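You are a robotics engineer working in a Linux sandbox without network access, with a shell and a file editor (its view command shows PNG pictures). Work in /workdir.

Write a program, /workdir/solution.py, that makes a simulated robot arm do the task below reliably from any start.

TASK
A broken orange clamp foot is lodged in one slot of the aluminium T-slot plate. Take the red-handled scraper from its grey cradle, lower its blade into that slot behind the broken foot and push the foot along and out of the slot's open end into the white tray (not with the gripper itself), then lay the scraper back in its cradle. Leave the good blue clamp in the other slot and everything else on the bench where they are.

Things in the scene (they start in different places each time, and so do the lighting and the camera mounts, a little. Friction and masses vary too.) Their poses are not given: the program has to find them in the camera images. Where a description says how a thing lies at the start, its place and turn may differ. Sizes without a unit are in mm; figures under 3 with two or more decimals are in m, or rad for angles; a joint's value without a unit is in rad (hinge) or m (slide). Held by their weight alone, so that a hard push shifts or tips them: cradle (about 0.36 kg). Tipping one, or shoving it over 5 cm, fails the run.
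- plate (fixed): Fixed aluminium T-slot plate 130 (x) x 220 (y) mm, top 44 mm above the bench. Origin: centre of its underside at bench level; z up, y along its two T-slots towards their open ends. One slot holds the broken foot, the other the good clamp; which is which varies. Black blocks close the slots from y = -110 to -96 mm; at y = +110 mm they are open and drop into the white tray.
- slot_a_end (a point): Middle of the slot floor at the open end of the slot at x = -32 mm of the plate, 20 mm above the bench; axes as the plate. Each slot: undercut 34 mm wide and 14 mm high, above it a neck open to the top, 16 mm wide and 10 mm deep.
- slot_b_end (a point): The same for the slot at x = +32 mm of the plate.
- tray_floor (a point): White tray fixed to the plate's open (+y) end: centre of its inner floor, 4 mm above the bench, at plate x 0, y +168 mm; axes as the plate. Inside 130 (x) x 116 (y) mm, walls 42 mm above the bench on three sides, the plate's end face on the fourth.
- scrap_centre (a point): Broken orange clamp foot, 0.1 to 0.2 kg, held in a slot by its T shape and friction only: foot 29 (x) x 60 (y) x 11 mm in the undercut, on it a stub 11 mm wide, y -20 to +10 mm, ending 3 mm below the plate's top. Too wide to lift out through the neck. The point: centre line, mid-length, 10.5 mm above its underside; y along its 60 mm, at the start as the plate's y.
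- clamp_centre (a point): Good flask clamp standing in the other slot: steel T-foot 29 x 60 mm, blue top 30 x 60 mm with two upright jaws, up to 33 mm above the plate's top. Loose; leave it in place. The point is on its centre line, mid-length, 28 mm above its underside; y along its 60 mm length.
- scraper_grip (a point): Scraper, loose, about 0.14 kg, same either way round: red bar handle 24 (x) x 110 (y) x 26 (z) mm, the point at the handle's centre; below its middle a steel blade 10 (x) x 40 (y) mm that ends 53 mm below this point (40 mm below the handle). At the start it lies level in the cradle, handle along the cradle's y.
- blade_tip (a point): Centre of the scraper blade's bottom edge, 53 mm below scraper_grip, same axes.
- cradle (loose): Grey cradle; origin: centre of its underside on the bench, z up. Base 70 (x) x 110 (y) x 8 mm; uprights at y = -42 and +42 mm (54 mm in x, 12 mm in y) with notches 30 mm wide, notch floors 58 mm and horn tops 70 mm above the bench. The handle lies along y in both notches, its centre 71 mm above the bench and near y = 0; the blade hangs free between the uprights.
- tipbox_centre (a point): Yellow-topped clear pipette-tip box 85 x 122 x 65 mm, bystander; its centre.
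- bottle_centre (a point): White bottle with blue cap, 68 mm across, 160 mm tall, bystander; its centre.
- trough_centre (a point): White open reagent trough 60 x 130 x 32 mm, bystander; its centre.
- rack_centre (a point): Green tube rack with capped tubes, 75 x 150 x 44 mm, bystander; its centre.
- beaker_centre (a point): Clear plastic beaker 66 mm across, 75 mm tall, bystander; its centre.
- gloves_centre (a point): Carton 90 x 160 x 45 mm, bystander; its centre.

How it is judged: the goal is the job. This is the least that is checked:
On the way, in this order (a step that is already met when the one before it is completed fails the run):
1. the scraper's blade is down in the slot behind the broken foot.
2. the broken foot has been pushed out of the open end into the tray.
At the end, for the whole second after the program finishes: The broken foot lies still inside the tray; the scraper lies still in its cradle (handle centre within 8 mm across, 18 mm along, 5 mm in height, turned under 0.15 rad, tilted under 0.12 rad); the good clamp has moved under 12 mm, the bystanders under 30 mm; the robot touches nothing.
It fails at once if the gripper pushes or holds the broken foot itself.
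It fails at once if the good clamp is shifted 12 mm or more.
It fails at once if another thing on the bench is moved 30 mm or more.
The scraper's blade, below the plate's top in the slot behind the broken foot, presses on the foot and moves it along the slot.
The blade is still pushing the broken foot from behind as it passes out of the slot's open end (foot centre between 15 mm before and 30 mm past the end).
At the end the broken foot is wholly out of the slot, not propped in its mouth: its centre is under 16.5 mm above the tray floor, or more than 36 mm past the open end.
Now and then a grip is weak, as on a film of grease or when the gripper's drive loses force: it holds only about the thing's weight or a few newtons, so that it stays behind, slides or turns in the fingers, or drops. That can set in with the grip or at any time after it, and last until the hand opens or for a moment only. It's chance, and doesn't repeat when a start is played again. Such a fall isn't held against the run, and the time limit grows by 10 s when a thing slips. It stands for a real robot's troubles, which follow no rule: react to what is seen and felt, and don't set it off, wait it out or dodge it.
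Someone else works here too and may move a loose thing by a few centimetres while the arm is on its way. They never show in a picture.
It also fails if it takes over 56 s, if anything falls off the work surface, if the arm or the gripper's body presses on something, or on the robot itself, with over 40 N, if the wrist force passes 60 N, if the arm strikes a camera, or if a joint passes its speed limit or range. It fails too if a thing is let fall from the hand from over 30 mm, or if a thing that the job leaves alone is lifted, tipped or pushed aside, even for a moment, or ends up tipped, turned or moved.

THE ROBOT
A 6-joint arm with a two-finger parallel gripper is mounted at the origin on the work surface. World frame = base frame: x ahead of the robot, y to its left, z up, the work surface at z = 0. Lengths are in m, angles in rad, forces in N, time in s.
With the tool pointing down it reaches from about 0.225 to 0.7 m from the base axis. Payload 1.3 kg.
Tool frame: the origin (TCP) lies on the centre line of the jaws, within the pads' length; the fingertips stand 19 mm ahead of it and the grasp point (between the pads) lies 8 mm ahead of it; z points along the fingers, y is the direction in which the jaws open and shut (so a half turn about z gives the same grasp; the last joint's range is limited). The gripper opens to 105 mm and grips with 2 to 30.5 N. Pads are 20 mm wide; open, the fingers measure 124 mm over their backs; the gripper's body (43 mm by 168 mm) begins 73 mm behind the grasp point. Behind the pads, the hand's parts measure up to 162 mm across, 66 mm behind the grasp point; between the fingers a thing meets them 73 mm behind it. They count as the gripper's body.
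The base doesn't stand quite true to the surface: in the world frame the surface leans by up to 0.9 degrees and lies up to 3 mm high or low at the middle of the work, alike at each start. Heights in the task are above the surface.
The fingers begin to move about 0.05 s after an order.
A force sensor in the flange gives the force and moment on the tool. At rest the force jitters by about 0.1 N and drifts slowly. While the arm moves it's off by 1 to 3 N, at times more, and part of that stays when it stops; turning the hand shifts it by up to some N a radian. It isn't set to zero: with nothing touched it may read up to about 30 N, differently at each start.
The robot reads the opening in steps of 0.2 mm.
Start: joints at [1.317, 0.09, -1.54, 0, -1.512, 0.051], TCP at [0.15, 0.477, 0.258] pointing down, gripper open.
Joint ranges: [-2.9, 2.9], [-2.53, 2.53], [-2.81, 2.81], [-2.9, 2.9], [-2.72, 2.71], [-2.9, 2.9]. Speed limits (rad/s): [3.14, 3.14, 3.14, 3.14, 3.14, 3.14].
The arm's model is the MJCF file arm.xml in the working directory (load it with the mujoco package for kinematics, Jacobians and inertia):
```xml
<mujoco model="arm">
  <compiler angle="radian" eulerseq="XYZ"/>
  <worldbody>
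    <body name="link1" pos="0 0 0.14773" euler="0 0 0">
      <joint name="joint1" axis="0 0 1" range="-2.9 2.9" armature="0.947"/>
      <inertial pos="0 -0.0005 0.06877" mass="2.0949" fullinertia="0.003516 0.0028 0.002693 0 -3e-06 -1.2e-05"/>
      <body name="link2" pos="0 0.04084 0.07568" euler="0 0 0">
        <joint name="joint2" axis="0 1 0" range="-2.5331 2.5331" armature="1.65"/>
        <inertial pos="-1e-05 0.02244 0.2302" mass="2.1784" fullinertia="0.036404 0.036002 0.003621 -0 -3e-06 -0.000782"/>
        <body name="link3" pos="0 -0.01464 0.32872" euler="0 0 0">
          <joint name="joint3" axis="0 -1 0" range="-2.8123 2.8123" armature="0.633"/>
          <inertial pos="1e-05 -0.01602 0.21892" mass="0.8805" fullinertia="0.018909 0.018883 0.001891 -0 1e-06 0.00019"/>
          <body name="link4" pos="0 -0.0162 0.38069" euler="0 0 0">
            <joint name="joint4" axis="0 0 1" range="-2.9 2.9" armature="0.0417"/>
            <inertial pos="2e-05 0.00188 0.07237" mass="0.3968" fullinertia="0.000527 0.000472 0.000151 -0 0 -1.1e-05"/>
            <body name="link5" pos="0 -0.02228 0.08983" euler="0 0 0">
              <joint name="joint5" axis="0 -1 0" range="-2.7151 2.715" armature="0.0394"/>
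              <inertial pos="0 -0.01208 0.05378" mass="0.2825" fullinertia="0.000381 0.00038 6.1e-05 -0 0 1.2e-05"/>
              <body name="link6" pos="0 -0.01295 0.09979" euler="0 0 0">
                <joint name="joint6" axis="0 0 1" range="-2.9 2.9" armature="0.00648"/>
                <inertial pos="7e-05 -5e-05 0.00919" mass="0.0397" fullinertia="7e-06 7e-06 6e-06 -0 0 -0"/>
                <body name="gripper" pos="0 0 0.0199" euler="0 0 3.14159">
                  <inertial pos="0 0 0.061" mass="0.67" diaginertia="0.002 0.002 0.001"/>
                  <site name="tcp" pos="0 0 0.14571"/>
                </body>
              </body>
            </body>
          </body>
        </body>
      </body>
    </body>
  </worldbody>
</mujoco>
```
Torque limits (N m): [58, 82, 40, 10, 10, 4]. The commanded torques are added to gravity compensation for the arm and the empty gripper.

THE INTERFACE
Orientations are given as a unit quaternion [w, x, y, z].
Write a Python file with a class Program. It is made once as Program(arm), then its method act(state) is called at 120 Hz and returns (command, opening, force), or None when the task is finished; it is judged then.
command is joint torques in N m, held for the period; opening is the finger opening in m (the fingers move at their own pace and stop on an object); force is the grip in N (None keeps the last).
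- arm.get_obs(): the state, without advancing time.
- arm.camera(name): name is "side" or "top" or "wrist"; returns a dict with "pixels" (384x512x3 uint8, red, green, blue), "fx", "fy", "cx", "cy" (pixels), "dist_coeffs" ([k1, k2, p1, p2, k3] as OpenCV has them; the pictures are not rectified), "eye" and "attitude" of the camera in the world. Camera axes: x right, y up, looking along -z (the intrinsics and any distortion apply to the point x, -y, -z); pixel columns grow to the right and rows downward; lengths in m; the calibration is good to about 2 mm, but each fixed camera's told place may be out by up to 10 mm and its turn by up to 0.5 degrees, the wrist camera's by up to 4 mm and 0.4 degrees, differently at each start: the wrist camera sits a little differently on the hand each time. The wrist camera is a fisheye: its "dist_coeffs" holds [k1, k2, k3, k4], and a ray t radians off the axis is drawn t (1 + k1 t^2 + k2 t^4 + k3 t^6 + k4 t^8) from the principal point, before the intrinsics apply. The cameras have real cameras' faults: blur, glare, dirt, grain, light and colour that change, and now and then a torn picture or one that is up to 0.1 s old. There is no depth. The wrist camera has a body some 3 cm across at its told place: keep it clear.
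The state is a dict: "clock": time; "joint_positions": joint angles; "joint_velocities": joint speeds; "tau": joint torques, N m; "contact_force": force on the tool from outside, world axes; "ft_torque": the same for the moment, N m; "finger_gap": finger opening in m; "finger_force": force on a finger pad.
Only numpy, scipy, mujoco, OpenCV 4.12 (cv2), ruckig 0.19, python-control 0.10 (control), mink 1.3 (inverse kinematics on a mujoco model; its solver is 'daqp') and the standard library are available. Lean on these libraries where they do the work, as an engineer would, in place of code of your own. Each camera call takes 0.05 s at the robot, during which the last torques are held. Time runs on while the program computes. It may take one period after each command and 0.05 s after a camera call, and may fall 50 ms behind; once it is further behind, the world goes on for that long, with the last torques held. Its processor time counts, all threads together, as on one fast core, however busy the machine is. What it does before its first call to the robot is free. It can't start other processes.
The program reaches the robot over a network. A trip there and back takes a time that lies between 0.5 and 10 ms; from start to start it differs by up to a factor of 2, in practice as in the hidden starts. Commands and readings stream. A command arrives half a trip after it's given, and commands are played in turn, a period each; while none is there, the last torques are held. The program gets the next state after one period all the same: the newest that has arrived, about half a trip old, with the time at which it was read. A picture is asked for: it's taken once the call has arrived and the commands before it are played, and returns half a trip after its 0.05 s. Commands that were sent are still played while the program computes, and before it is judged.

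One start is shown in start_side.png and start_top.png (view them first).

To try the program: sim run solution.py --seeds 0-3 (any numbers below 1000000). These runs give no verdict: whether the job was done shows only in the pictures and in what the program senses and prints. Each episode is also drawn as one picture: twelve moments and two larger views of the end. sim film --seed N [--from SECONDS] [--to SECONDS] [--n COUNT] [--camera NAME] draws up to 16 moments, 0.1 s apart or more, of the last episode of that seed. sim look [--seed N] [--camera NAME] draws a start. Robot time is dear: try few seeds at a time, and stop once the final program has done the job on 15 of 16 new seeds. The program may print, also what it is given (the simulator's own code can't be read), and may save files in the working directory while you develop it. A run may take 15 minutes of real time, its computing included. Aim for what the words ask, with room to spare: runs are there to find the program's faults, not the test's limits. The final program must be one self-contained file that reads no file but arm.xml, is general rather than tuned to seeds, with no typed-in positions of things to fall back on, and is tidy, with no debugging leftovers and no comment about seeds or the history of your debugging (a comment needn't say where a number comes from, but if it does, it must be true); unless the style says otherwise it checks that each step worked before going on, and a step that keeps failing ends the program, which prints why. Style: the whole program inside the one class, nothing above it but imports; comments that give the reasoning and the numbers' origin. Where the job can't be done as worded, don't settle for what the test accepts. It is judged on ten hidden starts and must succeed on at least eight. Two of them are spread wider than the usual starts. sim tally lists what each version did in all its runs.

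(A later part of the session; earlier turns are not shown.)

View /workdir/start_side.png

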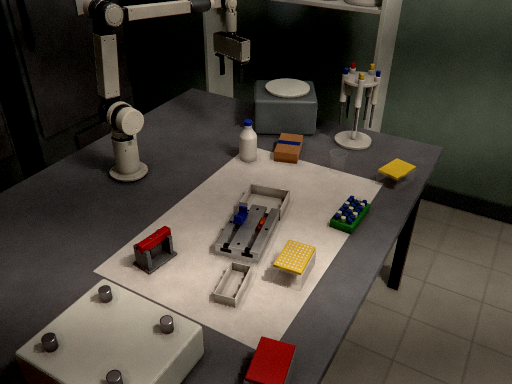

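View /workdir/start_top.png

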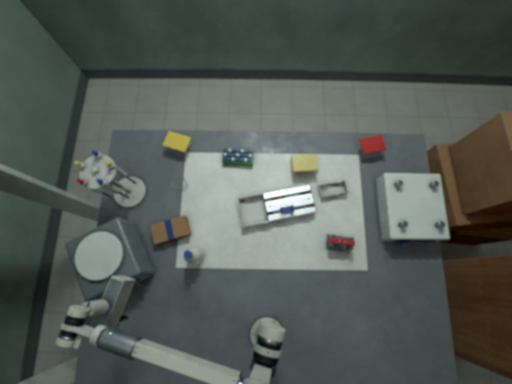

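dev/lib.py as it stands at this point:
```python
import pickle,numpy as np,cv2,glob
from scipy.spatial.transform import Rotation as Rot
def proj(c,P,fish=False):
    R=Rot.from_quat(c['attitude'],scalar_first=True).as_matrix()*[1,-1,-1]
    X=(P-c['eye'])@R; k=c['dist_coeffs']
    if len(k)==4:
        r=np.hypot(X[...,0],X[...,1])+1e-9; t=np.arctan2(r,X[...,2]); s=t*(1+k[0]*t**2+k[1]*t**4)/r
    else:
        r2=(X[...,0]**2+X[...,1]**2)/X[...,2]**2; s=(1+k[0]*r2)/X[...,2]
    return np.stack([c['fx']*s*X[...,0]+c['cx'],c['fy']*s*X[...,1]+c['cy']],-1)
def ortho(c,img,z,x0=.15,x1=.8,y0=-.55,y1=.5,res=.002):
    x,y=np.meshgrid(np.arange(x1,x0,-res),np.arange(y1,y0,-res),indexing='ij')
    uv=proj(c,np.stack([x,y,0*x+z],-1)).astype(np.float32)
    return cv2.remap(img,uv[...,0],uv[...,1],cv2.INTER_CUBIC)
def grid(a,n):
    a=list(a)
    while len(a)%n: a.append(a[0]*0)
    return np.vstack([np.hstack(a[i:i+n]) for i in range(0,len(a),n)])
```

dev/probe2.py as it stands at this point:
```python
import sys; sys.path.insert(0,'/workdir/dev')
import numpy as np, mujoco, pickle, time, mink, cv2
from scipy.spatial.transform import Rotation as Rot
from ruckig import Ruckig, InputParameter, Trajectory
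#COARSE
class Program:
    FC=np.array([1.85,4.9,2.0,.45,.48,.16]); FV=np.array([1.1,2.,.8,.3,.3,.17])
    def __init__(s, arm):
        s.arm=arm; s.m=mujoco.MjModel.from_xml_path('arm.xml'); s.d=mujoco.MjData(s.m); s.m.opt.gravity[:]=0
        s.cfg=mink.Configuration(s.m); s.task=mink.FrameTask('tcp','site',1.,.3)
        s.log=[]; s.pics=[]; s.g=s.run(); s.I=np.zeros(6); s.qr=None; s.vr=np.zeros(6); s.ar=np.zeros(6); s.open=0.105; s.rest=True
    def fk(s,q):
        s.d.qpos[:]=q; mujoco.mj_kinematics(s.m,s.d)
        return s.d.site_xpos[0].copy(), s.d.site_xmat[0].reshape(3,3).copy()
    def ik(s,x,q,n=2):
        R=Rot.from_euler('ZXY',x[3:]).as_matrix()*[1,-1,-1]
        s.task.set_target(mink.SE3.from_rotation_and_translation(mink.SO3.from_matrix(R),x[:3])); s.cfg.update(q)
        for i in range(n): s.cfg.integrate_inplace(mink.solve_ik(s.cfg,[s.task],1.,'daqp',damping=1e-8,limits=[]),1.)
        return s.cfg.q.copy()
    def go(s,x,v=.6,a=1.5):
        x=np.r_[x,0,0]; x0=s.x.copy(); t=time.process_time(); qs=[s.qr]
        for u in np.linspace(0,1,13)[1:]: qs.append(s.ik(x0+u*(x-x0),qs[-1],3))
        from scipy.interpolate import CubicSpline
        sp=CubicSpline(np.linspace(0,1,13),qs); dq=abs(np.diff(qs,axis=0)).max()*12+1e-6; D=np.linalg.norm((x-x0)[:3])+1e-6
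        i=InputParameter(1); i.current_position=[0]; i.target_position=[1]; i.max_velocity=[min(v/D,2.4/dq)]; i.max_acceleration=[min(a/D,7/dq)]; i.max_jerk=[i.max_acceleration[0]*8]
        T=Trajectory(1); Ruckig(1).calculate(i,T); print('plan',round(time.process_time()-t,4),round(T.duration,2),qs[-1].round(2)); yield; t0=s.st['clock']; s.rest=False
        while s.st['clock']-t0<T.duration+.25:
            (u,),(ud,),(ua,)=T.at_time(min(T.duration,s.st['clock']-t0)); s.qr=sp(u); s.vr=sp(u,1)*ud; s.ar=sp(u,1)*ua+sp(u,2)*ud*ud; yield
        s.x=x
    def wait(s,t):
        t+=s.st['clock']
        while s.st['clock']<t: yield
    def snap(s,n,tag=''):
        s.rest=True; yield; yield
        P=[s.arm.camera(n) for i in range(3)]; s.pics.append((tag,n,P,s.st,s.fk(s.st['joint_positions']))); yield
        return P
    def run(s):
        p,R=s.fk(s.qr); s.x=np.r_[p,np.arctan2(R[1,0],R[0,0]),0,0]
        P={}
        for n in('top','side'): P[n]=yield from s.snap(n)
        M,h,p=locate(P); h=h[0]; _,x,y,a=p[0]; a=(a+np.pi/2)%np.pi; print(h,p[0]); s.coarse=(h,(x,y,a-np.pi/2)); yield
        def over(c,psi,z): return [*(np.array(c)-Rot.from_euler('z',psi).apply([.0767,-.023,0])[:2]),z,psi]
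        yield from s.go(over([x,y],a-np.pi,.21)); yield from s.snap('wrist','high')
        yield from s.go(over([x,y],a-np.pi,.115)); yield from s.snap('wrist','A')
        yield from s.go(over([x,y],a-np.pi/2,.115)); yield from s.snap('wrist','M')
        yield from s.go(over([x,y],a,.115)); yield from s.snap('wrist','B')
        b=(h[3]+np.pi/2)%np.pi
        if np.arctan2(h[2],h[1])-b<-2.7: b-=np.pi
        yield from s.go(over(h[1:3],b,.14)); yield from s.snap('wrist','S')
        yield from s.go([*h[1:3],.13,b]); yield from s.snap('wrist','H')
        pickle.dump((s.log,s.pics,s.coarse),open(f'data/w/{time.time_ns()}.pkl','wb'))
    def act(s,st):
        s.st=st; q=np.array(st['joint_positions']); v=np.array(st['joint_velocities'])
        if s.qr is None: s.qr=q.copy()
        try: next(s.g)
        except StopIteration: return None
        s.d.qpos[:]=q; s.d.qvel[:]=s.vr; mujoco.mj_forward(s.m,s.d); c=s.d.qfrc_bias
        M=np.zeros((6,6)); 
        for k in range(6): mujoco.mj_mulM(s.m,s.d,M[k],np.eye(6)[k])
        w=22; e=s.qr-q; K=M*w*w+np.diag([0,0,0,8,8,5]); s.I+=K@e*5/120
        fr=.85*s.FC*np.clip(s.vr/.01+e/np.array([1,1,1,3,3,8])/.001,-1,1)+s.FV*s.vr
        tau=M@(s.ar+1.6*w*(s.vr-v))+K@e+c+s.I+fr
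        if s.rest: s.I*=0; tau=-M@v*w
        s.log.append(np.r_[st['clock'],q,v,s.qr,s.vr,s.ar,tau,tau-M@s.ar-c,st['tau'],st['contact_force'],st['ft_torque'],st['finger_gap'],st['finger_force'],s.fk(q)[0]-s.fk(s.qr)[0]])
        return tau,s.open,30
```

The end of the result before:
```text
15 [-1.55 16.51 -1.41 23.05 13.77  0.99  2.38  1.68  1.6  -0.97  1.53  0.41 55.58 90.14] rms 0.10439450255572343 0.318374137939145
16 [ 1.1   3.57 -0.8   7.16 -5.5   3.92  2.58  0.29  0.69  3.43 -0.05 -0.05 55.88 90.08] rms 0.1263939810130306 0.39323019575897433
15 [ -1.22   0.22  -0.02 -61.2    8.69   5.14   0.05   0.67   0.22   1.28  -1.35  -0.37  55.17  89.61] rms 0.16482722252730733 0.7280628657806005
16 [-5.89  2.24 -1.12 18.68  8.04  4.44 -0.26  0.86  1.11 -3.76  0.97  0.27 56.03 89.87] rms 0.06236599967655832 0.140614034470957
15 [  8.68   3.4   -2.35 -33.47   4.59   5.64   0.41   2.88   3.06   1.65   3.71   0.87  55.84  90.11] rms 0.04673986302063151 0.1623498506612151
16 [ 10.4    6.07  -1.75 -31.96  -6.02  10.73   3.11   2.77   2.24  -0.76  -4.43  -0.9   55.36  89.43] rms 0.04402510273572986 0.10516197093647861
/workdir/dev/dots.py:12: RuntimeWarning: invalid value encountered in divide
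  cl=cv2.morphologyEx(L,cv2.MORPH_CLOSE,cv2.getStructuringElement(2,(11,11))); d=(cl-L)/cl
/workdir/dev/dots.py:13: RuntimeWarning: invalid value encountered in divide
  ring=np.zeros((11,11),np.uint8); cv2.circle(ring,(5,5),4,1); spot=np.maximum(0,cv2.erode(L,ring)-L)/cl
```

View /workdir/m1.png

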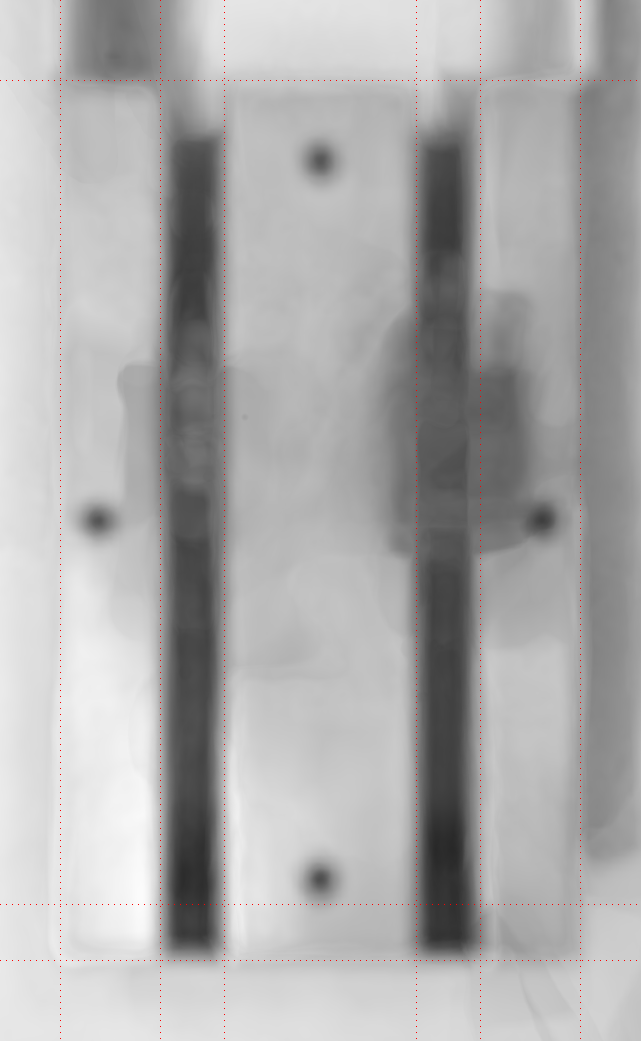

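```bash
cd /workdir; cat > solution.py <<'E'
import itertools
from types import SimpleNamespace

import cv2
import mink
import mujoco
import numpy as np
from ruckig import InputParameter, Ruckig, Trajectory
from scipy.interpolate import CubicSpline
from scipy.optimize import least_squares
from scipy.spatial.transform import Rotation


class Program:
    """Pushes the broken foot out of its T-slot with the scraper.

    The job is one generator, job(), that act() advances by a step per period.
    Poses are 4x4 matrices in metres. Shapes are in mm, as the task gives them.
    The hand's frame is the tool frame turned half a turn about x, so that its z
    points up like that of everything else; its x points to the wrist camera's side.
    """

    class Failed(Exception):
        """The job cannot go on."""

    class Retry(Exception):
        """The grip is lost or in doubt: let go, find the scraper and take it anew."""

    # ---- Shapes: boxes as (x0, x1, y0, y1, z0, z1) in mm, from the task's description.
    HANDLE = [(-12, 12, -55, 55, -13, 13)]
    CRADLE = [(-35, 35, -55, 55, 0, 8)] + [
        (x0, x1, y - 6, y + 6, 8, top) for y in (-42, 42)
        for x0, x1, top in ((-27, -15, 70), (-15, 15, 58), (15, 27, 70))]
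    # The plate's four black screw heads, measured in wrist pictures. Unlike the slots'
    # edges they do not shift with the light on the slots' walls.
    SCREWS = np.array([(0, 90, 44), (0, -90, 44), (56, 0, 44), (-56, 0, 44)]) / 1e3
    PLATE_TOP, SLOT_FLOOR, SLOT_X, SLOT_START, SLOT_END = .044, .020, .032, -.096, .110
    BLADE_DEPTH, BLADE_HALF, FOOT_HALF, REST_HEIGHT = .053, .020, .030, .071

    # ---- Choices.
    GRIP = 30.           # nearly full force: only pad friction resists the blade's leverage
    GRIP_DEPTH = .005    # TCP over the handle's centre: the fingertips just pass its underside
    CARRY = .148         # handle height that takes the blade 18 mm over the clamp's jaws
    TOUCH = 5.           # N; clear of the 1 to 3 N that the sensor is off by in motion
    REACH = .72          # the arm's reach and a margin: what lies farther is not ours

    # Coulomb and viscous joint friction, read from torque against speed in free moves.
    # Joint 4 hardly turns with the tool down, so it has joint 5's figures.
    COULOMB = np.array([1.85, 4.9, 2.0, .48, .48, .16])
    VISCOUS = np.array([1.1, 3.0, .6, .35, .35, .17])

    def __init__(self, arm):
        self.arm = arm
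        self.model = mujoco.MjModel.from_xml_path("arm.xml")
        self.model.opt.gravity[:] = 0  # the robot compensates gravity itself
        self.data = mujoco.MjData(self.model)
        self.ik_state = mink.Configuration(self.model)
        self.ik_task = mink.FrameTask("tcp", "site", position_cost=1., orientation_cost=.3)
        # The solver's first call is slow, and time is still free here.
        self.joints_for(self.pose(.4, 0, .2), np.array([0, 0, -1.6, 0, -1.5, 0]))
        cv2.setNumThreads(1)

        self.state = self.force = self.q_ref = None
        self.v_ref, self.a_ref, self.integral = np.zeros((3, 6))
        self.resting = True
        self.opening = .105
        self.mount = np.eye(4)  # correction to the wrist camera's told pose
        self.plate = self.cradle = self.scraper = None
        self.held = None        # the scraper's pose in the hand, while it is held
        self.slot_x = self.foot_y = None
        self.foot_out = False
        self.steps = self.job()

    # ------------------------------------------------------------------ control

    def act(self, state):
        self.state = state
        force = np.asarray(state["contact_force"])
        if self.q_ref is None:
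            self.q_ref, self.force = np.array(state["joint_positions"]), force
        self.force = self.force + .4 * (force - self.force)
        try:
            next(self.steps)
        except StopIteration:
            return None
        except self.Failed as why:
            print(f"Giving up at {state['clock']:.1f} s: {why}")
            return None
        return self.torque(), self.opening, self.GRIP

    def torque(self):
        """Computed torque with friction feed-forward."""
        q, v = np.asarray(self.state["joint_positions"]), np.asarray(self.state["joint_velocities"])
        self.data.qpos[:], self.data.qvel[:] = q, self.v_ref
        mujoco.mj_forward(self.model, self.data)
        inertia = np.zeros((6, 6))
        for row, unit in zip(inertia, np.eye(6)):
            mujoco.mj_mulM(self.model, self.data, row, unit)
        bandwidth = 22.  # rad/s; leaves phase margin for up to 10 ms of network and a period
        if self.resting:
            # Torques are held during pictures and long sums. Near-zero ones are safe to
            # hold, for joint friction alone carries the scraper.
            self.integral[:] = 0
            return -bandwidth * inertia @ v
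        error = self.q_ref - q
        # The light wrist joints need stiffness beyond their inertia's share to beat friction.
        spring = (bandwidth ** 2 * inertia + np.diag([0, 0, 0, 8, 8, 5])) @ error
        self.integral = np.clip(self.integral + spring * 5 / 120, -self.COULOMB, self.COULOMB)
        # 85 % of the friction, since too much would make the joints hunt. At a standstill
        # it acts towards the target, in full from 1 to 8 mrad of error.
        direction = np.clip(self.v_ref / .01 + error / [.001, .001, .001, .003, .003, .008], -1, 1)
        friction = .85 * self.COULOMB * direction + self.VISCOUS * self.v_ref
        return (inertia @ (self.a_ref + 1.6 * bandwidth * (self.v_ref - v)) + spring
                + self.integral + friction + self.data.qfrc_bias)

    # ----------------------------------------------------------------- geometry

    @staticmethod
    def pose(x=0., y=0., z=0., yaw=0., roll=0., pitch=0.):
        matrix = np.eye(4)
        matrix[:3, :3] = Rotation.from_euler("ZXY", [yaw, roll, pitch]).as_matrix()
        matrix[:3, 3] = x, y, z
        return matrix

    @staticmethod
    def coordinates(pose):
        """The inverse of pose()."""
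        return np.r_[pose[:3, 3], Rotation.from_matrix(pose[:3, :3]).as_euler("ZXY")]

    @staticmethod
    def apply(pose, points):
        return points @ pose[:3, :3].T + pose[:3, 3]

    @staticmethod
    def wrap(angle):
        return (angle + np.pi) % (2 * np.pi) - np.pi

    def relative(self, frame, pose):
        """Coordinates of a pose in a frame, for things that are the same either way round."""
        c = self.coordinates(np.linalg.solve(frame, pose))
        if abs(c[3]) > np.pi / 2:
            c = self.coordinates(np.linalg.solve(frame, pose) @ self.pose(yaw=np.pi))
        return c

    def hand(self, q=None):
        """The hand's pose, by default the measured one."""
        self.data.qpos[:] = self.state["joint_positions"] if q is None else q
        mujoco.mj_kinematics(self.model, self.data)
        matrix = np.eye(4)
        matrix[:3, :3] = self.data.site_xmat[0].reshape(3, 3) * [1, -1, -1]
        matrix[:3, 3] = self.data.site_xpos[0]
        return matrix

    def joints_for(self, hand, q):
        """Inverse kinematics from nearby joint angles."""
        self.ik_task.set_target(mink.SE3.from_matrix(hand * [1, -1, -1, 1]))
        self.ik_state.update(q)
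        for _ in range(3):
            step = mink.solve_ik(self.ik_state, [self.ik_task], 1., "daqp", damping=1e-8, limits=[])
            self.ik_state.integrate_inplace(step, 1.)
        return self.ik_state.q.copy()

    def wrist_angle(self, hand):
        """Joint 6 with the tool down: the hand's bearing from the base less its yaw."""
        x, y, _, yaw = self.coordinates(hand)[:4]
        return self.wrap(np.arctan2(y, x) - yaw)

    def handier(self, hands):
        """Of equivalent hand poses, the one in joint 6's range that needs the least turn."""
        return min(hands, key=lambda hand: abs(self.wrist_angle(hand) - self.q_ref[5])
                   + 10 * (abs(self.wrist_angle(hand)) > 2.55))

    # ------------------------------------------------------------------- motion

    def wait(self, seconds):
        end = self.state["clock"] + seconds
        while self.state["clock"] < end:
            yield

    def move(self, target, speed=.6, accel=1.5, limit=None):
        """Moves the hand along a straight line. With a force limit, meant for slow moves, it
        stops once the force has changed by that much, and returns whether it did."""
        start, end = self.coordinates(self.hand(self.q_ref)), self.coordinates(target)
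        for c in (start, end):  # unwind the yaw so that joint 6 stays within half a turn
            bearing = np.arctan2(c[1], c[0])
            c[3] = bearing - self.wrap(bearing - c[3])
        shares = np.linspace(0, 1, 9)
        knots = [self.q_ref]
        for share in shares[1:]:
            knots.append(self.joints_for(self.pose(*(start + share * (end - start))), knots[-1]))
        if (np.any(np.abs(knots) > self.model.jnt_range[:, 1] - .03)
                or np.abs(self.hand(knots[-1]) - target).max() > .002):
            raise self.Failed(f"the hand cannot reach {end.round(3)}")
        path = CubicSpline(shares, knots)

        # Time the path so that no joint passes 2.4 rad/s, three quarters of its limit.
        length = np.linalg.norm(end[:3] - start[:3]) + 1e-6
        sweep = np.abs(path(shares, 1)).max() + 1e-6
        request, timing = InputParameter(1), Trajectory(1)
        request.current_position, request.target_position = [0.], [1.]
        request.max_velocity = [min(speed / length, 2.4 / sweep)]
        request.max_acceleration = [min(accel / length, 7. / sweep)]
        request.max_jerk = [8 * request.max_acceleration[0]]
        Ruckig(1).calculate(request, timing)

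        yield  # a fresh clock, after whatever was computed before this move
        self.resting = False
        began, tare, touched = self.state["clock"], self.force, False
        while not touched and self.state["clock"] - began < timing.duration:
            (s,), (v,), (a,) = timing.at_time(self.state["clock"] - began)
            self.q_ref, self.v_ref = path(s), path(s, 1) * v
            self.a_ref = path(s, 1) * a + path(s, 2) * v * v
            yield
            touched = limit is not None and np.linalg.norm(self.force - tare) > limit
        self.q_ref = np.array(self.state["joint_positions"]) if touched else knots[-1]
        self.v_ref, self.a_ref = np.zeros((2, 6))
        return touched

    def rise(self, distance, **how):
        return (yield from self.move(self.pose(z=distance) @ self.hand(self.q_ref), **how))

    def carry(self, scraper, **how):
        """Moves the held scraper to a pose."""
        return (yield from self.move(scraper @ np.linalg.inv(self.held), **how))

    def feel_down(self, distance):
        """Lowers the hand until something is touched; returns whether it was."""
        yield from self.wait(.15)  # let the force settle, as it is zeroed at the start
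        return (yield from self.rise(-distance, speed=.025, accel=.3, limit=self.TOUCH))

    def set_fingers(self, opening):
        """Returns once the fingers have stopped, on a thing or at the opening."""
        self.opening = opening
        yield from self.wait(.15)
        for _ in range(20):
            gap = self.state["finger_gap"]
            yield from self.wait(.07)
            if abs(self.state["finger_gap"] - gap) < .0003:
                return

    # ----------------------------------------------------------------- pictures

    def look(self, name="wrist"):
        """Stops the arm and returns a view: a camera's calibration and colour features."""
        if not self.resting:
            yield from self.wait(.15)  # a picture may be 0.1 s old
            self.resting = True
            yield from self.wait(.015)
        shots = [self.arm.camera(name) for _ in range(3)]
        return self.make_view(name, shots)

    def make_view(self, name, shots):
        shot = shots[-1]
        told = np.eye(4)
        told[:3, :3] = Rotation.from_quat(shot["attitude"], scalar_first=True).as_matrix() * [1, -1, -1]
        told[:3, 3] = shot["eye"]
        view = SimpleNamespace(
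            told=told, wrist=name == "wrist", lens=np.asarray(shot["dist_coeffs"]),
            focal=np.array([shot["fx"], shot["fy"]]), centre=np.array([shot["cx"], shot["cy"]]),
            hand=self.hand(), clear=np.ones(shot["pixels"].shape[:2], np.float32))
        if view.wrist:
            # The hand's body and fingers, with a margin, hide part of the picture.
            half = self.state["finger_gap"] * 500
            view.clear -= self.outline(view, view.hand, [
                (-22, 22, -84, 84, 62, 100), (-12, 12, half - 1, half + 13, -21, 62),
                (-12, 12, -half - 13, 1 - half, -21, 62)])

        # The bench is grey or white, so its median colour sets exposure and white balance.
        # The median of three shots then drops a torn one and some of the grain.
        bench = np.stack(np.meshgrid(np.linspace(.3, .65, 15), np.linspace(-.35, .35, 29), [0.]), -1)
        column, row = np.clip(self.project(view, bench.reshape(-1, 3)), 0, [511, 383]).astype(int).T
        a, b, c = [s["pixels"] / np.median(s["pixels"][row, column] + 1., 0).astype(np.float32)
                   for s in shots]
        image = np.maximum(np.minimum(a, b), np.minimum(np.maximum(a, b), c))
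        red, green, blue = cv2.split(cv2.GaussianBlur(image, (0, 0), .7))
        view.grey = (red + green + blue) / 3
        view.red_edge = red - green  # linear in the pixels, so blur does not move its edges

        def hue(excess):  # 0 for grey, towards 1 for a clear colour, in light or shade
            return np.tanh(np.maximum(excess, 0) / (view.grey + .25) / .3)
        view.red = hue(red - green - 1.5 * np.maximum(green - blue, 0))
        view.orange = hue(np.minimum(red - green, 2 * (green - blue)))
        view.blue = hue(blue - np.maximum(red, green))
        # Closing fills dark things under 11 pixels wide: the slots and the screw heads.
        around = cv2.morphologyEx(view.grey, cv2.MORPH_CLOSE, np.ones((11, 11), np.uint8)) + .02
        view.groove = 1 - view.grey / around
        ring = cv2.circle(np.zeros((9, 9), np.uint8), (4, 4), 4, 1)
        view.spot = np.maximum(cv2.erode(view.grey, ring) - view.grey, 0) / around
        view.edge = np.tanh(6 * cv2.morphologyEx(view.grey, cv2.MORPH_GRADIENT, np.ones((3, 3))) / around)
        view.shade = -np.log(view.grey + .1)
        return view

    def camera_pose(self, view, mount=None):
        return view.told @ (self.mount if mount is None else mount) if view.wrist else view.told

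    def project(self, view, points, mount=None):
        """Pixels of world points. cv2's own projections also work out Jacobians, which
        makes them too slow for whole maps."""
        camera, k = self.camera_pose(view, mount), view.lens
        ray = (points - camera[:3, 3]) @ camera[:3, :3]
        if view.wrist:
            off_axis = np.hypot(ray[..., :1], ray[..., 1:2]) + 1e-9
            t = np.arctan2(off_axis, ray[..., 2:])
            flat = ray[..., :2] / off_axis * t * np.polyval([*k[::-1], 1], t * t)
        else:
            flat = ray[..., :2] / ray[..., 2:]
            r2 = np.sum(flat ** 2, -1, keepdims=True)
            flat = (flat * (np.polyval([k[4], k[1], k[0], 1], r2) + 2 * (flat @ k[[3, 2]])[..., None])
                    + r2 * k[[3, 2]])
        return flat * view.focal + view.centre

    @staticmethod
    def sample(image, pixels):
        pixels = np.atleast_2d(pixels).astype(np.float32)
        values = cv2.remap(image, pixels if pixels.ndim == 3 else pixels[None], None, cv2.INTER_LINEAR)
        return values.reshape(pixels.shape[:-1])

    def outline(self, view, pose, boxes):
        """The pixels that boxes cover. They are drawn in slices, as the fisheye bends edges."""
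        mask = np.zeros(view.clear.shape, np.uint8)
        for box in np.reshape(boxes, (-1, 3, 2)) / 1e3:
            long = np.ptp(box, axis=1).argmax()
            for span in itertools.pairwise(np.linspace(*box[long], 7)):
                corners = itertools.product(*(span if i == long else box[i] for i in range(3)))
                pixels = self.project(view, self.apply(pose, np.array(list(corners))))
                cv2.fillConvexPoly(mask, cv2.convexHull((pixels * 16).astype(np.int32)), 1, shift=4)
        return mask

    def hide_scraper(self, view):
        """Marks what the held scraper hides, with 3 mm to spare."""
        view.clear *= 1 - self.outline(view, view.hand @ self.held,
                                       [(-15, 15, -58, 58, -15, 15), (-7, 7, -22, 22, -55, -13)])

    # -------------------------------------------------------------- recognition

    def search(self, views, layers, frame, half_size, yaws, cell):
        """Template search in the x-y plane of a frame; returns the best score and pose.

        A layer is (feature, height, patches) and a patch (x, y, width, length, weight), in mm.
        The feature is laid flat at that height, and the score is the weighted sum of its
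        means over the patches.
        """
        radius = max(np.hypot(abs(x) + w / 2, abs(y) + l / 2)
                     for _, _, patches in layers for x, y, w, l, _ in patches)
        n = int(radius / 1e3 / cell) + 1
        x, y = np.meshgrid(*(cell * np.arange(-m, m + 1) for m in n + np.int32(np.divide(half_size, cell))))
        maps = []
        for feature, height, _ in layers:
            points = self.apply(frame, np.dstack([x, y, np.full_like(x, height / 1e3)]))
            total = count = 0
            for view in views:
                pixels = self.project(view, points)
                clear = self.sample(view.clear, pixels)
                total, count = total + clear * self.sample(getattr(view, feature), pixels), count + clear
            maps.append(total / np.maximum(count, 1))
        x, y = x[n:-n, n:-n], y[n:-n, n:-n]
        in_reach = np.linalg.norm(self.apply(frame, np.dstack([x, y, 0 * x]))[..., :2], axis=-1) < self.REACH

        best = -np.inf, None
        step = cell * 1e3
        across, along = np.meshgrid(*[step * np.arange(-n, n + 1, dtype=np.float32)] * 2)
        for yaw in yaws:
            u, v = across * np.cos(yaw) + along * np.sin(yaw), along * np.cos(yaw) - across * np.sin(yaw)
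            score = 0
            for flat, (_, _, patches) in zip(maps, layers):
                template = np.zeros_like(across)
                for px, py, width, length, weight in patches:
                    patch = (np.clip((width / 2 - abs(u - px)) / step + .5, 0, 1)
                             * np.clip((length / 2 - abs(v - py)) / step + .5, 0, 1))
                    template += weight * patch / patch.sum()
                score = score + cv2.matchTemplate(flat, template, cv2.TM_CCORR)
            score = np.where(in_reach, score, -np.inf)
            peak = score.argmax()
            if score.flat[peak] > best[0]:
                best = score.flat[peak], (x.flat[peak], y.flat[peak], 0, yaw)
        if best[1] is None:
            raise self.Failed("what is looked for lies out of reach")
        return best[0], frame @ self.pose(*best[1])

    def contour(self, view, pose, boxes):
        """Points on the boxes' visible outline, in their own frame, with the edges'
        directions and the outward normals of the faces turned away."""
        eye = self.apply(np.linalg.inv(pose), self.camera_pose(view)[:3, 3])
        boxes = np.reshape(boxes, (-1, 3, 2)) / 1e3
        rows = []
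        for owner, box in enumerate(boxes):
            facing = np.c_[eye < box[:, 0], eye > box[:, 1]]
            for (i, j), a, b in itertools.product(itertools.permutations(range(3), 2), (0, 1), (0, 1)):
                if facing[i, a] and not facing[j, b]:
                    k = 3 - i - j
                    count = max(2, int(np.ptp(box[k]) / .004))
                    row = np.zeros((count, 10))
                    row[:, i], row[:, j] = box[i, a], box[j, b]
                    row[:, k] = np.linspace(box[k, 0] + .003, box[k, 1] - .003, count)
                    row[:, 3 + k], row[:, 6 + j], row[:, 9] = 1, 2 * b - 1, owner
                    rows.append(row)
        points, tangents, normals, owners = np.split(np.vstack(rows), [3, 6, 9], axis=1)
        # Drop a point if, just outside its own box, another box lies in the line of sight.
        rays = points + .0005 * normals - eye + 1e-9
        crossings = (boxes[None] - eye[:, None]) / rays[:, None, :, None]
        enter, leave = crossings.min(3).max(2), crossings.max(3).min(2)
        hidden = ((enter < leave) & (enter < 1.001) & (owners != np.arange(len(boxes)))).any(1)
        seen = ~hidden & (self.sample(view.clear, self.project(view, self.apply(pose, points))) > .99)
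        return points[seen], tangents[seen], normals[seen]

    def fit_outline(self, view, feature, boxes, pose, spread, ranges=(6, 3, 2)):
        """Fits a pose so that the outline lies where the feature falls off outwards.

        spread is how far each of the pose's own six coordinates may be off, 0 if it is known.
        Returns the pose and the share of the outline that found an edge.
        """
        free = np.flatnonzero(spread)
        scale = np.array(spread)[free]

        def posed(values):
            change = np.zeros(6)
            change[free] = values[:-1] * scale
            return pose @ self.pose(*change)

        values, support = np.zeros(len(free) + 1), 0.
        for reach in ranges:
            now = posed(values)
            points, tangents, normals = self.contour(view, now, boxes)
            if len(points) < 10:
                return now, 0.
            pixels, ahead, outside = (self.project(view, self.apply(now, points + .001 * d))
                                      for d in (0, tangents, normals))
            out = (ahead - pixels)[:, ::-1] * [1, -1]
            out *= np.sign(np.sum(out * (outside - pixels), 1, keepdims=True))
            out /= np.linalg.norm(out, axis=1, keepdims=True) + 1e-9
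            offsets = np.arange(-reach - 1, reach + 1.1, .25)
            profile = self.sample(getattr(view, feature), pixels[:, None] + offsets[:, None] * out[:, None])
            fall, offsets = profile[:, :-8] - profile[:, 8:], offsets[4:-4]
            peak = (fall * np.exp(-.5 * (offsets / (1.5 * reach)) ** 2)).argmax(1)
            strength = fall[np.arange(len(peak)), peak]
            weight = np.clip(strength / max(np.percentile(strength, 70), .03), 0, 1)
            edges = pixels + offsets[peak, None] * out

            def residuals(values):
                # The last unknown is the pixel or so by which bright surroundings bleed inwards.
                miss = np.sum((self.project(view, self.apply(posed(values), points)) - edges) * out, 1)
                return np.r_[weight * (miss - values[-1]) / (.25 * reach), values]
            fit = least_squares(residuals, values, loss="soft_l1", max_nfev=8)
            values = fit.x
            support = np.mean((weight > .3) & (abs(fit.fun[:len(weight)]) < 2 * weight))
        return posed(values), support

    def red_overlap(self, view, pose):
        """How well the handle at a pose explains the red around it: intersection over union."""
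        inside = self.outline(view, pose, self.HANDLE) * view.clear
        near = self.outline(view, pose, [(-24, 24, -80, 80, -20, 20)]) * view.clear
        level = np.percentile(view.red[inside > 0], 75) if inside.any() else 0
        red = (view.red > max(.5 * level, .15)) * near
        return np.sum(inside * red) / max(np.sum(np.maximum(inside, red)), 1)

    def find_plate(self, views, frame, half_size, yaws, cell):
        """Two dark slots between light lands, and colour in the slots."""
        slots = [(x, 0, 14, 220, .5) for x in (-32, 32)]
        lands = [(0, 0, 36, 220, -.6), (-54, 0, 14, 220, -.2), (54, 0, 14, 220, -.2)]
        blue = [(-32, 0, 30, 180, .3), (32, 0, 30, 180, .3), (0, 0, 24, 180, -.6)]
        screws = [(x, y, 6, 6, .5) for x, y, _ in self.SCREWS * 1e3]
        layers = [("groove", 44, slots + lands), ("blue", 55, blue), ("spot", 44, screws)]
        return self.search(views, layers, frame, half_size, yaws, cell)[1]

    def towards_tray(self, views, plate):
        """The plate's top is alike both ways round; the tray's walls tell its open end."""
        walls = [("edge", 35, [(-66, 170, 12, 100, 1), (66, 170, 12, 100, 1), (0, 226, 130, 14, 1)])]
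        ways = [plate, plate @ self.pose(yaw=np.pi)]
        return max(ways, key=lambda way: self.search(views, walls, way, (0, 0), [0], .003)[0])

    def find_screws(self, view, plate):
        """(view, screw, pixel) for each screw head that shows near where it should."""
        found = []
        for screw in self.SCREWS:
            column, row = self.project(view, self.apply(plate, screw)).round().astype(int)
            window = (view.spot * view.clear)[row - 3:row + 4, column - 3:column + 4]
            if window.shape == (7, 7) and window.max() > .12:
                row, column = np.unravel_index(window.argmax(), (7, 7)) + np.array([row, column]) - 3
                depth = view.groove[row - 2:row + 3, column - 2:column + 3] - .6 * view.groove[row, column]
                m = cv2.moments(np.maximum(depth, 0))
                found.append((view, screw, np.array([m["m10"], m["m01"]]) / m["m00"] + [column - 2, row - 2]))
        return found

    def fit_plate(self, sightings, plate):
        """Fits the plate and the wrist camera's mount together. Returns both and, for each
        sighting, whether it agrees. The spreads are about half the task's stated limits."""
        spread = np.array([.05, .05, .002, .2, .007, .007] + [.0023] * 3 + [.004] * 3)

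        def poses(values):
            return plate @ self.pose(*(values * spread)[:6]), self.pose(*(values * spread)[6:])

        def residuals(values):
            pose, mount = poses(values)
            misses = [self.project(view, self.apply(pose, screw), mount) - pixel
                      for view, screw, pixel in sightings]
            return np.r_[np.ravel(misses) / .15, values]  # a head is found to about 0.15 pixels
        fit = least_squares(residuals, np.zeros(12), loss="soft_l1", max_nfev=40)
        return *poses(fit.x), np.abs(fit.fun[:-12]).reshape(-1, 2).max(1) < 5

    def find_foot(self, views, slot_x):
        """How orange the best 60 mm of a slot is, and that stretch's centre along the plate."""
        foot = [("orange", 34, [(0, 0, 10, 60, 1), (0, -37, 10, 10, -.2), (0, 37, 10, 10, -.2)])]
        score, pose = self.search(views, foot, self.plate @ self.pose(x=slot_x, y=.02), (.002, .1), [0], .001)
        return score, self.relative(self.plate, pose)[1]

    def find_handle(self, views, frame, half_size, height, cell):
        bar = [("red", height * 1e3, [(0, 0, 24, 110, 1.5), (0, 0, 70, 156, -1.5)])]
        score, pose = self.search(views, bar, frame, half_size, np.arange(0, np.pi, .1), cell)
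        return score, pose @ self.pose(z=height)

    def bench_frame(self, pose):
        """The frame on the bench under a pose, with its yaw. The plate's fit gives the lean."""
        x, y, _, yaw = self.coordinates(np.linalg.solve(self.plate, pose))[:4]
        return self.plate @ self.pose(x, y, 0, yaw)

    def find_cradle(self, view):
        """The cradle near its last known place, and the share of its outline that was seen."""
        spread = [.02, .02, .001, .2, 0, 0]
        dark = [("shade", 8, [(0, 0, 70, 110, 3), (0, 0, 86, 126, -3)]),
                ("shade", 70, [(0, y, w, l, k) for y in (-42, 42) for w, l, k in ((54, 12, .5), (66, 24, -.5))])]
        guess = self.search([view], dark, self.cradle, (.07, .07), np.arange(-.5, .51, .1), .003)[1]
        fits = [self.fit_outline(view, "shade", self.CRADLE, start, spread) for start in (self.cradle, guess)]
        return max(fits, key=lambda fit: fit[1])

    # --------------------------------------------------------------------- steps

    def say(self, text):
        print(f"{self.state['clock']:5.1f} s  {text}")

    def camera_over(self, spot, height):
        """The hand pose, with the spot's yaw, that puts the wrist camera straight over it."""
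        x, y, _, yaw = self.coordinates(spot)[:4]
        return self.pose(x, y, height, yaw) @ self.pose(*-self.lens_offset)

    def survey(self):
        """Finds plate and scraper roughly, with all three cameras so that glare in one is no loss."""
        views = []
        for name in ("top", "side"):
            views.append((yield from self.look(name)))
        # From the middle of the arm's reach, well above the 160 mm bottle, the fisheye sees it all.
        yield from self.move(self.pose(.42, 0, .23))
        views.append((yield from self.look()))
        self.lens_offset = np.linalg.solve(views[-1].hand, views[-1].told)[:2, 3]
        area = self.pose(x=.46), (.26, .56)
        plate = self.find_plate(views, *area, np.arange(0, np.pi, .07), .005)
        self.plate = self.towards_tray(views, plate)
        self.scraper = self.find_handle(views, *area, self.REST_HEIGHT + .007, .005)[1]

    def measure_plate(self):
        """Measures the plate from both ends. The wrist camera may sit 4 mm off, more than the
        blade's 3 mm of play; views half a turn apart reveal that offset."""
        views, sightings = [], []
        # Glare may hide screws, so further viewpoints are in reserve. At 0.115 m the
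        # fingertips clear the clamp's jaws by 19 mm.
        for y, yaw in ((-.02, -.5), (.02, .5), (.07, .5), (0, 0), (-.07, -.5), (.04, -.5)):
            spot = self.plate @ self.pose(y=y, yaw=yaw * np.pi)
            yield from self.move(self.camera_over(spot, .115))
            view = yield from self.look()
            seen = self.find_plate([view], self.plate, (.03, .05), np.arange(-.12, .13, .03), .002)
            found = self.find_screws(view, seen)
            if len(found) < 2:
                continue
            views.append(view)
            sightings += found
            self.plate = seen
            if len(views) < 2:
                continue
            plate, mount, good = self.fit_plate(sightings, seen)
            sides = np.array([view.hand[:3, 0] @ plate[:3, 1] for view, _, _ in sightings])[good]
            if min(np.sum(sides > .5), np.sum(sides < -.5)) >= 3:
                break
        else:
            raise self.Failed("the plate's screws were not seen well enough to place its slots")
        self.plate, self.mount = plate, mount
        (score, self.foot_y), self.slot_x = max(
            (self.find_foot(views, x), x) for x in (-self.SLOT_X, self.SLOT_X))
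        if score < .15:
            raise self.Failed("no orange foot shows in either slot")
        self.say(f"plate {self.coordinates(plate).round(4)} mount {self.coordinates(mount).round(4)} foot {self.slot_x} {self.foot_y:.4f} {score:.2f} {good.sum()}/{len(good)}")

    def grasps(self, scraper):
        return [scraper @ self.pose(z=self.GRIP_DEPTH, yaw=yaw) for yaw in (-np.pi / 2, np.pi / 2)]

    def see_scraper(self, view):
        """Finds the loose, upright scraper near its last known place."""
        frame = self.bench_frame(self.scraper)
        score, guess = self.find_handle([view], frame, (.09, .09), self.REST_HEIGHT + .01, .003)
        pose, support = self.fit_outline(view, "red_edge", self.HANDLE, guess @ self.pose(z=-.01),
                                         [.01, .01, .001, .1, 0, 0])
        overlap = self.red_overlap(view, pose)
        self.say(f"scraper {self.coordinates(pose).round(4)} score {score:.2f} support {support:.2f} overlap {overlap:.2f}")
        if overlap < .55:
            raise self.Retry("the scraper was not recognised")
        return pose

    def see_grip(self, view):
        """Updates the scraper's pose in the hand. The flat pads leave it three freedoms: to
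        slide along, to slide down and to turn about the line between them."""
        if not .02 < self.state["finger_gap"] < .028:
            raise self.Retry("the fingers do not hold the handle")
        spread = [0, .006, .004, 0, .1, 0]
        fits = []
        for slide, turn in itertools.product((0, -.02, .02), (0, -.35, .35)):
            start = view.hand @ self.held @ self.pose(y=slide, roll=turn)
            pose = self.fit_outline(view, "red_edge", self.HANDLE, start, spread)[0]
            fits.append((self.red_overlap(view, pose), pose))
            if fits[-1][0] > .85:
                break
        overlap, self.scraper = max(fits, key=lambda fit: fit[0])
        self.held = np.linalg.solve(view.hand, self.scraper)
        self.say(f"grip {self.coordinates(self.held).round(4)} overlap {overlap:.2f} gap {self.state['finger_gap']:.4f}")
        self.hide_scraper(view)

    def slipped(self):
        """Whether the scraper has moved in the fingers, since it was gripped, by more than
        the camera's scatter."""
        change = self.relative(self.gripped, self.held)
        return np.linalg.norm(change[:3]) > .005 or abs(change[4]) > .12

    def pick_up(self):
        """Grips the handle. Someone may move it meanwhile, so it is looked at again from
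        each stage of the approach until it has stayed put."""
        self.opening = .07
        for _ in range(4):
            grasp = self.handier(self.grasps(self.scraper))
            yield from self.move(self.pose(z=.05) @ grasp)
            before, self.scraper = self.scraper, self.see_scraper((yield from self.look()))
            if np.linalg.norm(self.relative(before, self.scraper)[:2]) > .012:
                continue
            grasp = self.handier(self.grasps(self.scraper))
            blocked = yield from self.move(grasp, speed=.1, accel=.5, limit=3 * self.TOUCH)
            before, self.scraper = self.scraper, self.see_scraper((yield from self.look()))
            across, along, _, turn = abs(self.relative(before, self.scraper)[:4])
            if not blocked and across < .003 and along < .005 and turn < .06:
                break
            yield from self.rise(.05)
        else:
            raise self.Failed("the hand could not be lined up with the handle")
        if self.cradle is None:
            self.cradle = self.bench_frame(self.scraper)
        yield from self.set_fingers(0.)
        self.held = self.pose(z=-self.GRIP_DEPTH, yaw=-np.pi / 2)
        self.see_grip((yield from self.look()))
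        self.gripped = self.held

    def lift_out(self):
        """Lifts the scraper straight out of its holder, and sets it back if it slips."""
        below = self.hand(self.q_ref)
        yield from self.rise(self.CARRY - self.relative(self.plate, below @ self.held)[2], speed=.2, accel=.8)
        self.see_grip((yield from self.look()))
        if self.slipped():
            yield from self.feel_down(self.hand()[2, 3] - below[2, 3])
            raise self.Retry("the scraper slipped as it was lifted")

    def in_slot(self, y, tip, aside=0.):
        """The scraper's pose with its blade's tip at a place along the slot and a height."""
        return self.plate @ self.pose(self.slot_x + aside, y, tip + self.BLADE_DEPTH)

    def blade(self):
        """The blade's tip in the plate's frame."""
        return self.relative(self.plate, self.hand() @ self.held @ self.pose(z=-self.BLADE_DEPTH))[:3]

    def face_forward(self):
        """Names the handle's ends so that +y is the one under the camera."""
        if self.held[0, 1] < 0:
            self.held, self.gripped = (p @ self.pose(yaw=np.pi) for p in (self.held, self.gripped))

    def behind_foot(self):
        """Where the blade goes in: 12 mm behind the foot, or midway if room is short."""
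        rear = self.foot_y - self.FOOT_HALF
        return max(rear - self.BLADE_HALF - .012, (rear + self.SLOT_START) / 2)

    def insert(self):
        """Brings the blade down to the slot's floor behind the foot."""
        over = self.CARRY - self.BLADE_DEPTH
        # From 20 mm further back, the handle does not hide the foot.
        yield from self.carry(self.in_slot(self.behind_foot() - .02, over), accel=1.)
        view = yield from self.look()
        self.see_grip(view)
        score, y = self.find_foot([view], self.slot_x)
        self.say(f"foot {y:.4f} {score:.2f}")
        if score > .15 and abs(y - self.foot_y) > .006:
            self.foot_y = y
        y = self.behind_foot()
        # Should the blade land on the plate's top, try to either side by less than its 6 mm of play.
        for aside in (0, .003, -.003, .006, -.006):
            yield from self.carry(self.in_slot(y, self.PLATE_TOP + .008, aside), speed=.2, accel=.8)
            touched = yield from self.feel_down(.038)
            self.say(f"insert {touched} {self.blade().round(4)}")
            if self.blade()[2] < self.PLATE_TOP - .012:
                return
            yield from self.rise(.008)
        raise self.Failed("the blade does not go into the slot")

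    def push(self):
        """Pushes the foot into the tray, then draws the blade back along the slot."""
        # 4 mm above the floor the blade meets 7 mm of the foot's rear face.
        x, start, floor = self.blade()
        aside, tip = x - self.slot_x, floor + .004
        yield from self.carry(self.in_slot(start, tip, aside))
        # The grip is checked once the foot has started, and again before the foot's centre
        # nears the end. From there one even stroke takes its rear 15 mm clear of the plate.
        lead = self.FOOT_HALF + self.BLADE_HALF
        for goal in (self.foot_y + .015, self.SLOT_END - .025, self.SLOT_END + self.FOOT_HALF + .015):
            if goal - lead < self.blade()[1] + .005:
                continue
            jammed = yield from self.carry(self.in_slot(goal - lead, tip, aside), speed=.05, accel=.3, limit=30.)
            view = yield from self.look()
            self.see_grip(view)
            self.say(f"push {jammed} {self.blade().round(4)}")
            self.foot_y = max(self.foot_y, self.blade()[1] + lead)
            if jammed or self.slipped():
                break
        # Drawn back, the blade can stand on the slot's floor and the tray is in view.
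        yield from self.carry(self.in_slot(min(self.blade()[1] - .01, .04), tip, aside), speed=.15, accel=.8)
        view = yield from self.look()
        self.see_grip(view)
        foot = [("orange", 18, [(0, 0, 29, 60, 1)])]
        score, pose = self.search([view], foot, self.plate @ self.pose(y=.14), (.06, .09), np.arange(-1.5, 1.6, .15), .002)
        y = self.relative(self.plate, pose)[1]
        self.foot_out = score > .2 and y > self.SLOT_END + .038
        self.say(f"tray {score:.2f} {y:.4f}")
        if self.slipped() or not self.foot_out:
            yield from self.feel_down(.01)
            raise self.Retry("the scraper slipped in the slot" if self.slipped() else "the foot is not in the tray")

    def put_back(self):
        """Lays the scraper in the cradle, which may have been moved since it was last seen."""
        turns = [self.cradle @ self.pose(z=self.CARRY, yaw=yaw) @ np.linalg.inv(self.held) for yaw in (0, np.pi)]
        self.cradle = self.bench_frame(self.handier(turns) @ self.held)
        for _ in range(3):
            # Stopping 90 mm short puts the camera over the cradle with nothing in between.
            yield from self.carry(self.cradle @ self.pose(y=-.09, z=self.CARRY), accel=1.)
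            view = yield from self.look()
            self.see_grip(view)
            cradle, support = self.find_cradle(view)
            self.say(f"cradle {self.relative(self.cradle, cradle).round(4)} {support:.2f}")
            self.cradle = cradle
            yield from self.carry(self.cradle @ self.pose(z=self.CARRY), accel=1.)
            view = yield from self.look()
            self.see_grip(view)
            cradle, support = self.find_cradle(view)
            self.say(f"cradle again {self.relative(self.cradle, cradle).round(4)} {support:.2f}")
            blocked = yield from self.carry(self.cradle @ self.pose(z=self.REST_HEIGHT + .02), speed=.08, accel=.5, limit=8.)
            if not blocked:
                yield from self.feel_down(.026)
            height = self.relative(self.cradle, self.hand() @ self.held)[2]
            self.say(f"laid {blocked} {height:.4f}")
            if height < self.REST_HEIGHT + .006:  # on the horns it would be 12 mm higher
                return
            yield from self.rise(self.CARRY - height, speed=.2, accel=.8)
        raise self.Failed("the handle does not go into the cradle's notches")

    def let_go(self):
        if self.held is not None:
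            self.scraper, self.held = self.hand() @ self.held, None
        yield from self.set_fingers(.06)
        yield from self.rise(max(.135 - self.hand()[2, 3], .002), speed=.3)

    def check_cradle(self):
        yield from self.move(self.hand(self.q_ref) @ self.pose(*-self.lens_offset))
        view = yield from self.look()
        self.scraper = self.see_scraper(view)
        across, along, _, turn = self.relative(self.cradle, self.scraper)[:4]
        self.say(f"final {across:.4f} {along:.4f} {turn:.3f}")
        if abs(across) > .006 or abs(along) > .012 or abs(turn) > .1:
            raise self.Retry("the scraper does not lie true in its cradle")

    def job(self):
        yield from self.survey()
        yield from self.measure_plate()
        for _ in range(5):
            try:
                yield from self.pick_up()
                if not self.foot_out:
                    x, _, z = self.blade()
                    if abs(x - self.slot_x) > .006 or z > self.PLATE_TOP - .012 or abs(self.blade()[1]) > self.SLOT_END:
                        yield from self.lift_out()
                        yield from self.insert()
                    yield from self.push()
                yield from self.lift_out()
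                yield from self.put_back()
                yield from self.let_go()
                yield from self.check_cradle()
                self.say("done")
                return
            except self.Retry as why:
                self.say(f"trying again: {why}")
                yield from self.let_go()
        raise self.Failed("five tries went wrong")
E
cat > dev/wrap.py <<'E'

import pickle as _p, time as _t, traceback as _tb
_Base = Program
class Program(_Base):
    def __init__(s, arm):
        s._log=[]; s._pics=[]; s._txt=[]; super().__init__(arm)
    def make_view(s,name,shots):
        s._pics.append(dict(name=name,shots=shots,state=s.state,**{k:getattr(s,k,None) for k in('plate','cradle','scraper','held','mount','slot_x','foot_y')}))
        return super().make_view(name,shots)
    def say(s,t): s._txt.append((s.state['clock'],t)); super().say(t)
    #HOOK
    def act(s,st):
        try: r=super().act(st)
        except Exception: print(_tb.format_exc()); r=None
        s._log.append(np.r_[st['clock'],st['joint_positions'],s.q_ref,st['contact_force'],st['ft_torque'],st['finger_gap'],st['finger_force'],s.hand()[:3,3],s.hand(s.q_ref)[:3,3]])
        if r is None or (st['clock']>55 and not hasattr(s,'_fn')):
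            s._fn=getattr(s,'_fn',f'data/r/{_t.time_ns()//10**6}.pkl'); print(s._fn); _p.dump((np.array(s._log),s._pics,s._txt),open(s._fn,'wb'))
        return r
E
mkdir -p data/r; cat > dev/go.sh <<'E'
cd /workdir; cat solution.py dev/wrap.py > dev/rec.py
[ -n "$2" ] && sed -i "/#HOOK/r $2" dev/rec.py
sim run dev/rec.py --seeds $1
E
cat > dev/off.py <<'E'
import sys,time; sys.path[:0]=['/workdir','/workdir/dev']
from lib import *
from solution import Program
np.set_printoptions(precision=4,suppress=True,linewidth=200)
def draw(p,v,shots,items,box=(30,270,156,356),k=3):
    im=np.median([c['pixels'] for c in shots],0).astype(np.uint8)[...,::-1].copy(); im[v.clear<.5]=im[v.clear<.5]*.75
    im=cv2.resize(im,None,fx=k,fy=k,interpolation=cv2.INTER_CUBIC)
    for pose,boxes,col in items:
        for u in p.project(v,p.apply(pose,p.contour(v,pose,boxes)[0])): cv2.circle(im,tuple(np.round((u+.5)*k-.5).astype(int).tolist()),1,col,-1)
    return im[box[0]*k:box[1]*k,box[2]*k:box[3]*k]
E
cat > dev/t1.py <<'E'
from off import *
T=[]
for fn in sorted(glob.glob('data/w/*')):
    log,pics,co=pickle.load(open(fn,'rb')); p=Program(None); V={}; S={}
    for tag,n,P,st,_ in pics:
        p.state=st; t=time.process_time(); V[tag or n]=p.make_view(n,P); S[tag]=P; t0=time.process_time()-t
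    vs=[V['top'],V['side'],V['high']]; area=p.pose(x=.46),(.26,.56); t=time.process_time()
    pl=p.towards_tray(vs,p.find_plate(vs,*area,np.arange(0,np.pi,.07),.005)); t1=time.process_time()
    sc,p.scraper=p.find_handle(vs,*area,.078,.005); t2=time.process_time(); sg=[]
    for k in 'AB':
        seen=p.find_plate([V[k]],pl,(.03,.05),np.arange(-.12,.13,.03),.002); sg+=p.find_screws(V[k],seen)
    t3=time.process_time(); p.plate,p.mount,good=p.fit_plate(sg,seen); t4=time.process_time()
    print(np.array([t0,t1-t,t2-t1,t3-t2,t4-t3]),p.coordinates(pl)[:4],p.coordinates(p.plate),p.coordinates(p.mount)*1e3,good.sum(),len(good))
    print([np.round(p.find_foot([V[k]],x),4) for x in(-.032,.032) for k in 'AB'],sc,p.coordinates(p.scraper))
    for k in 'SH':
        t=time.process_time(); s=p.see_scraper(V[k]); t1=time.process_time(); p.cradle=p.bench_frame(s)@p.pose(.02,.02,0,.1); c,sup=p.find_cradle(V[k]); print('   cr',p.relative(c,s),sup,t1-t,time.process_time()-t1)
        T.append(draw(p,V[k],S[k],[(s,p.HANDLE,(0,255,0)),(c,p.CRADLE,(0,255,255))],(100,265,196,306),4))
cv2.imwrite('m1.png',grid(T,4))
E
python dev/t1.py
```

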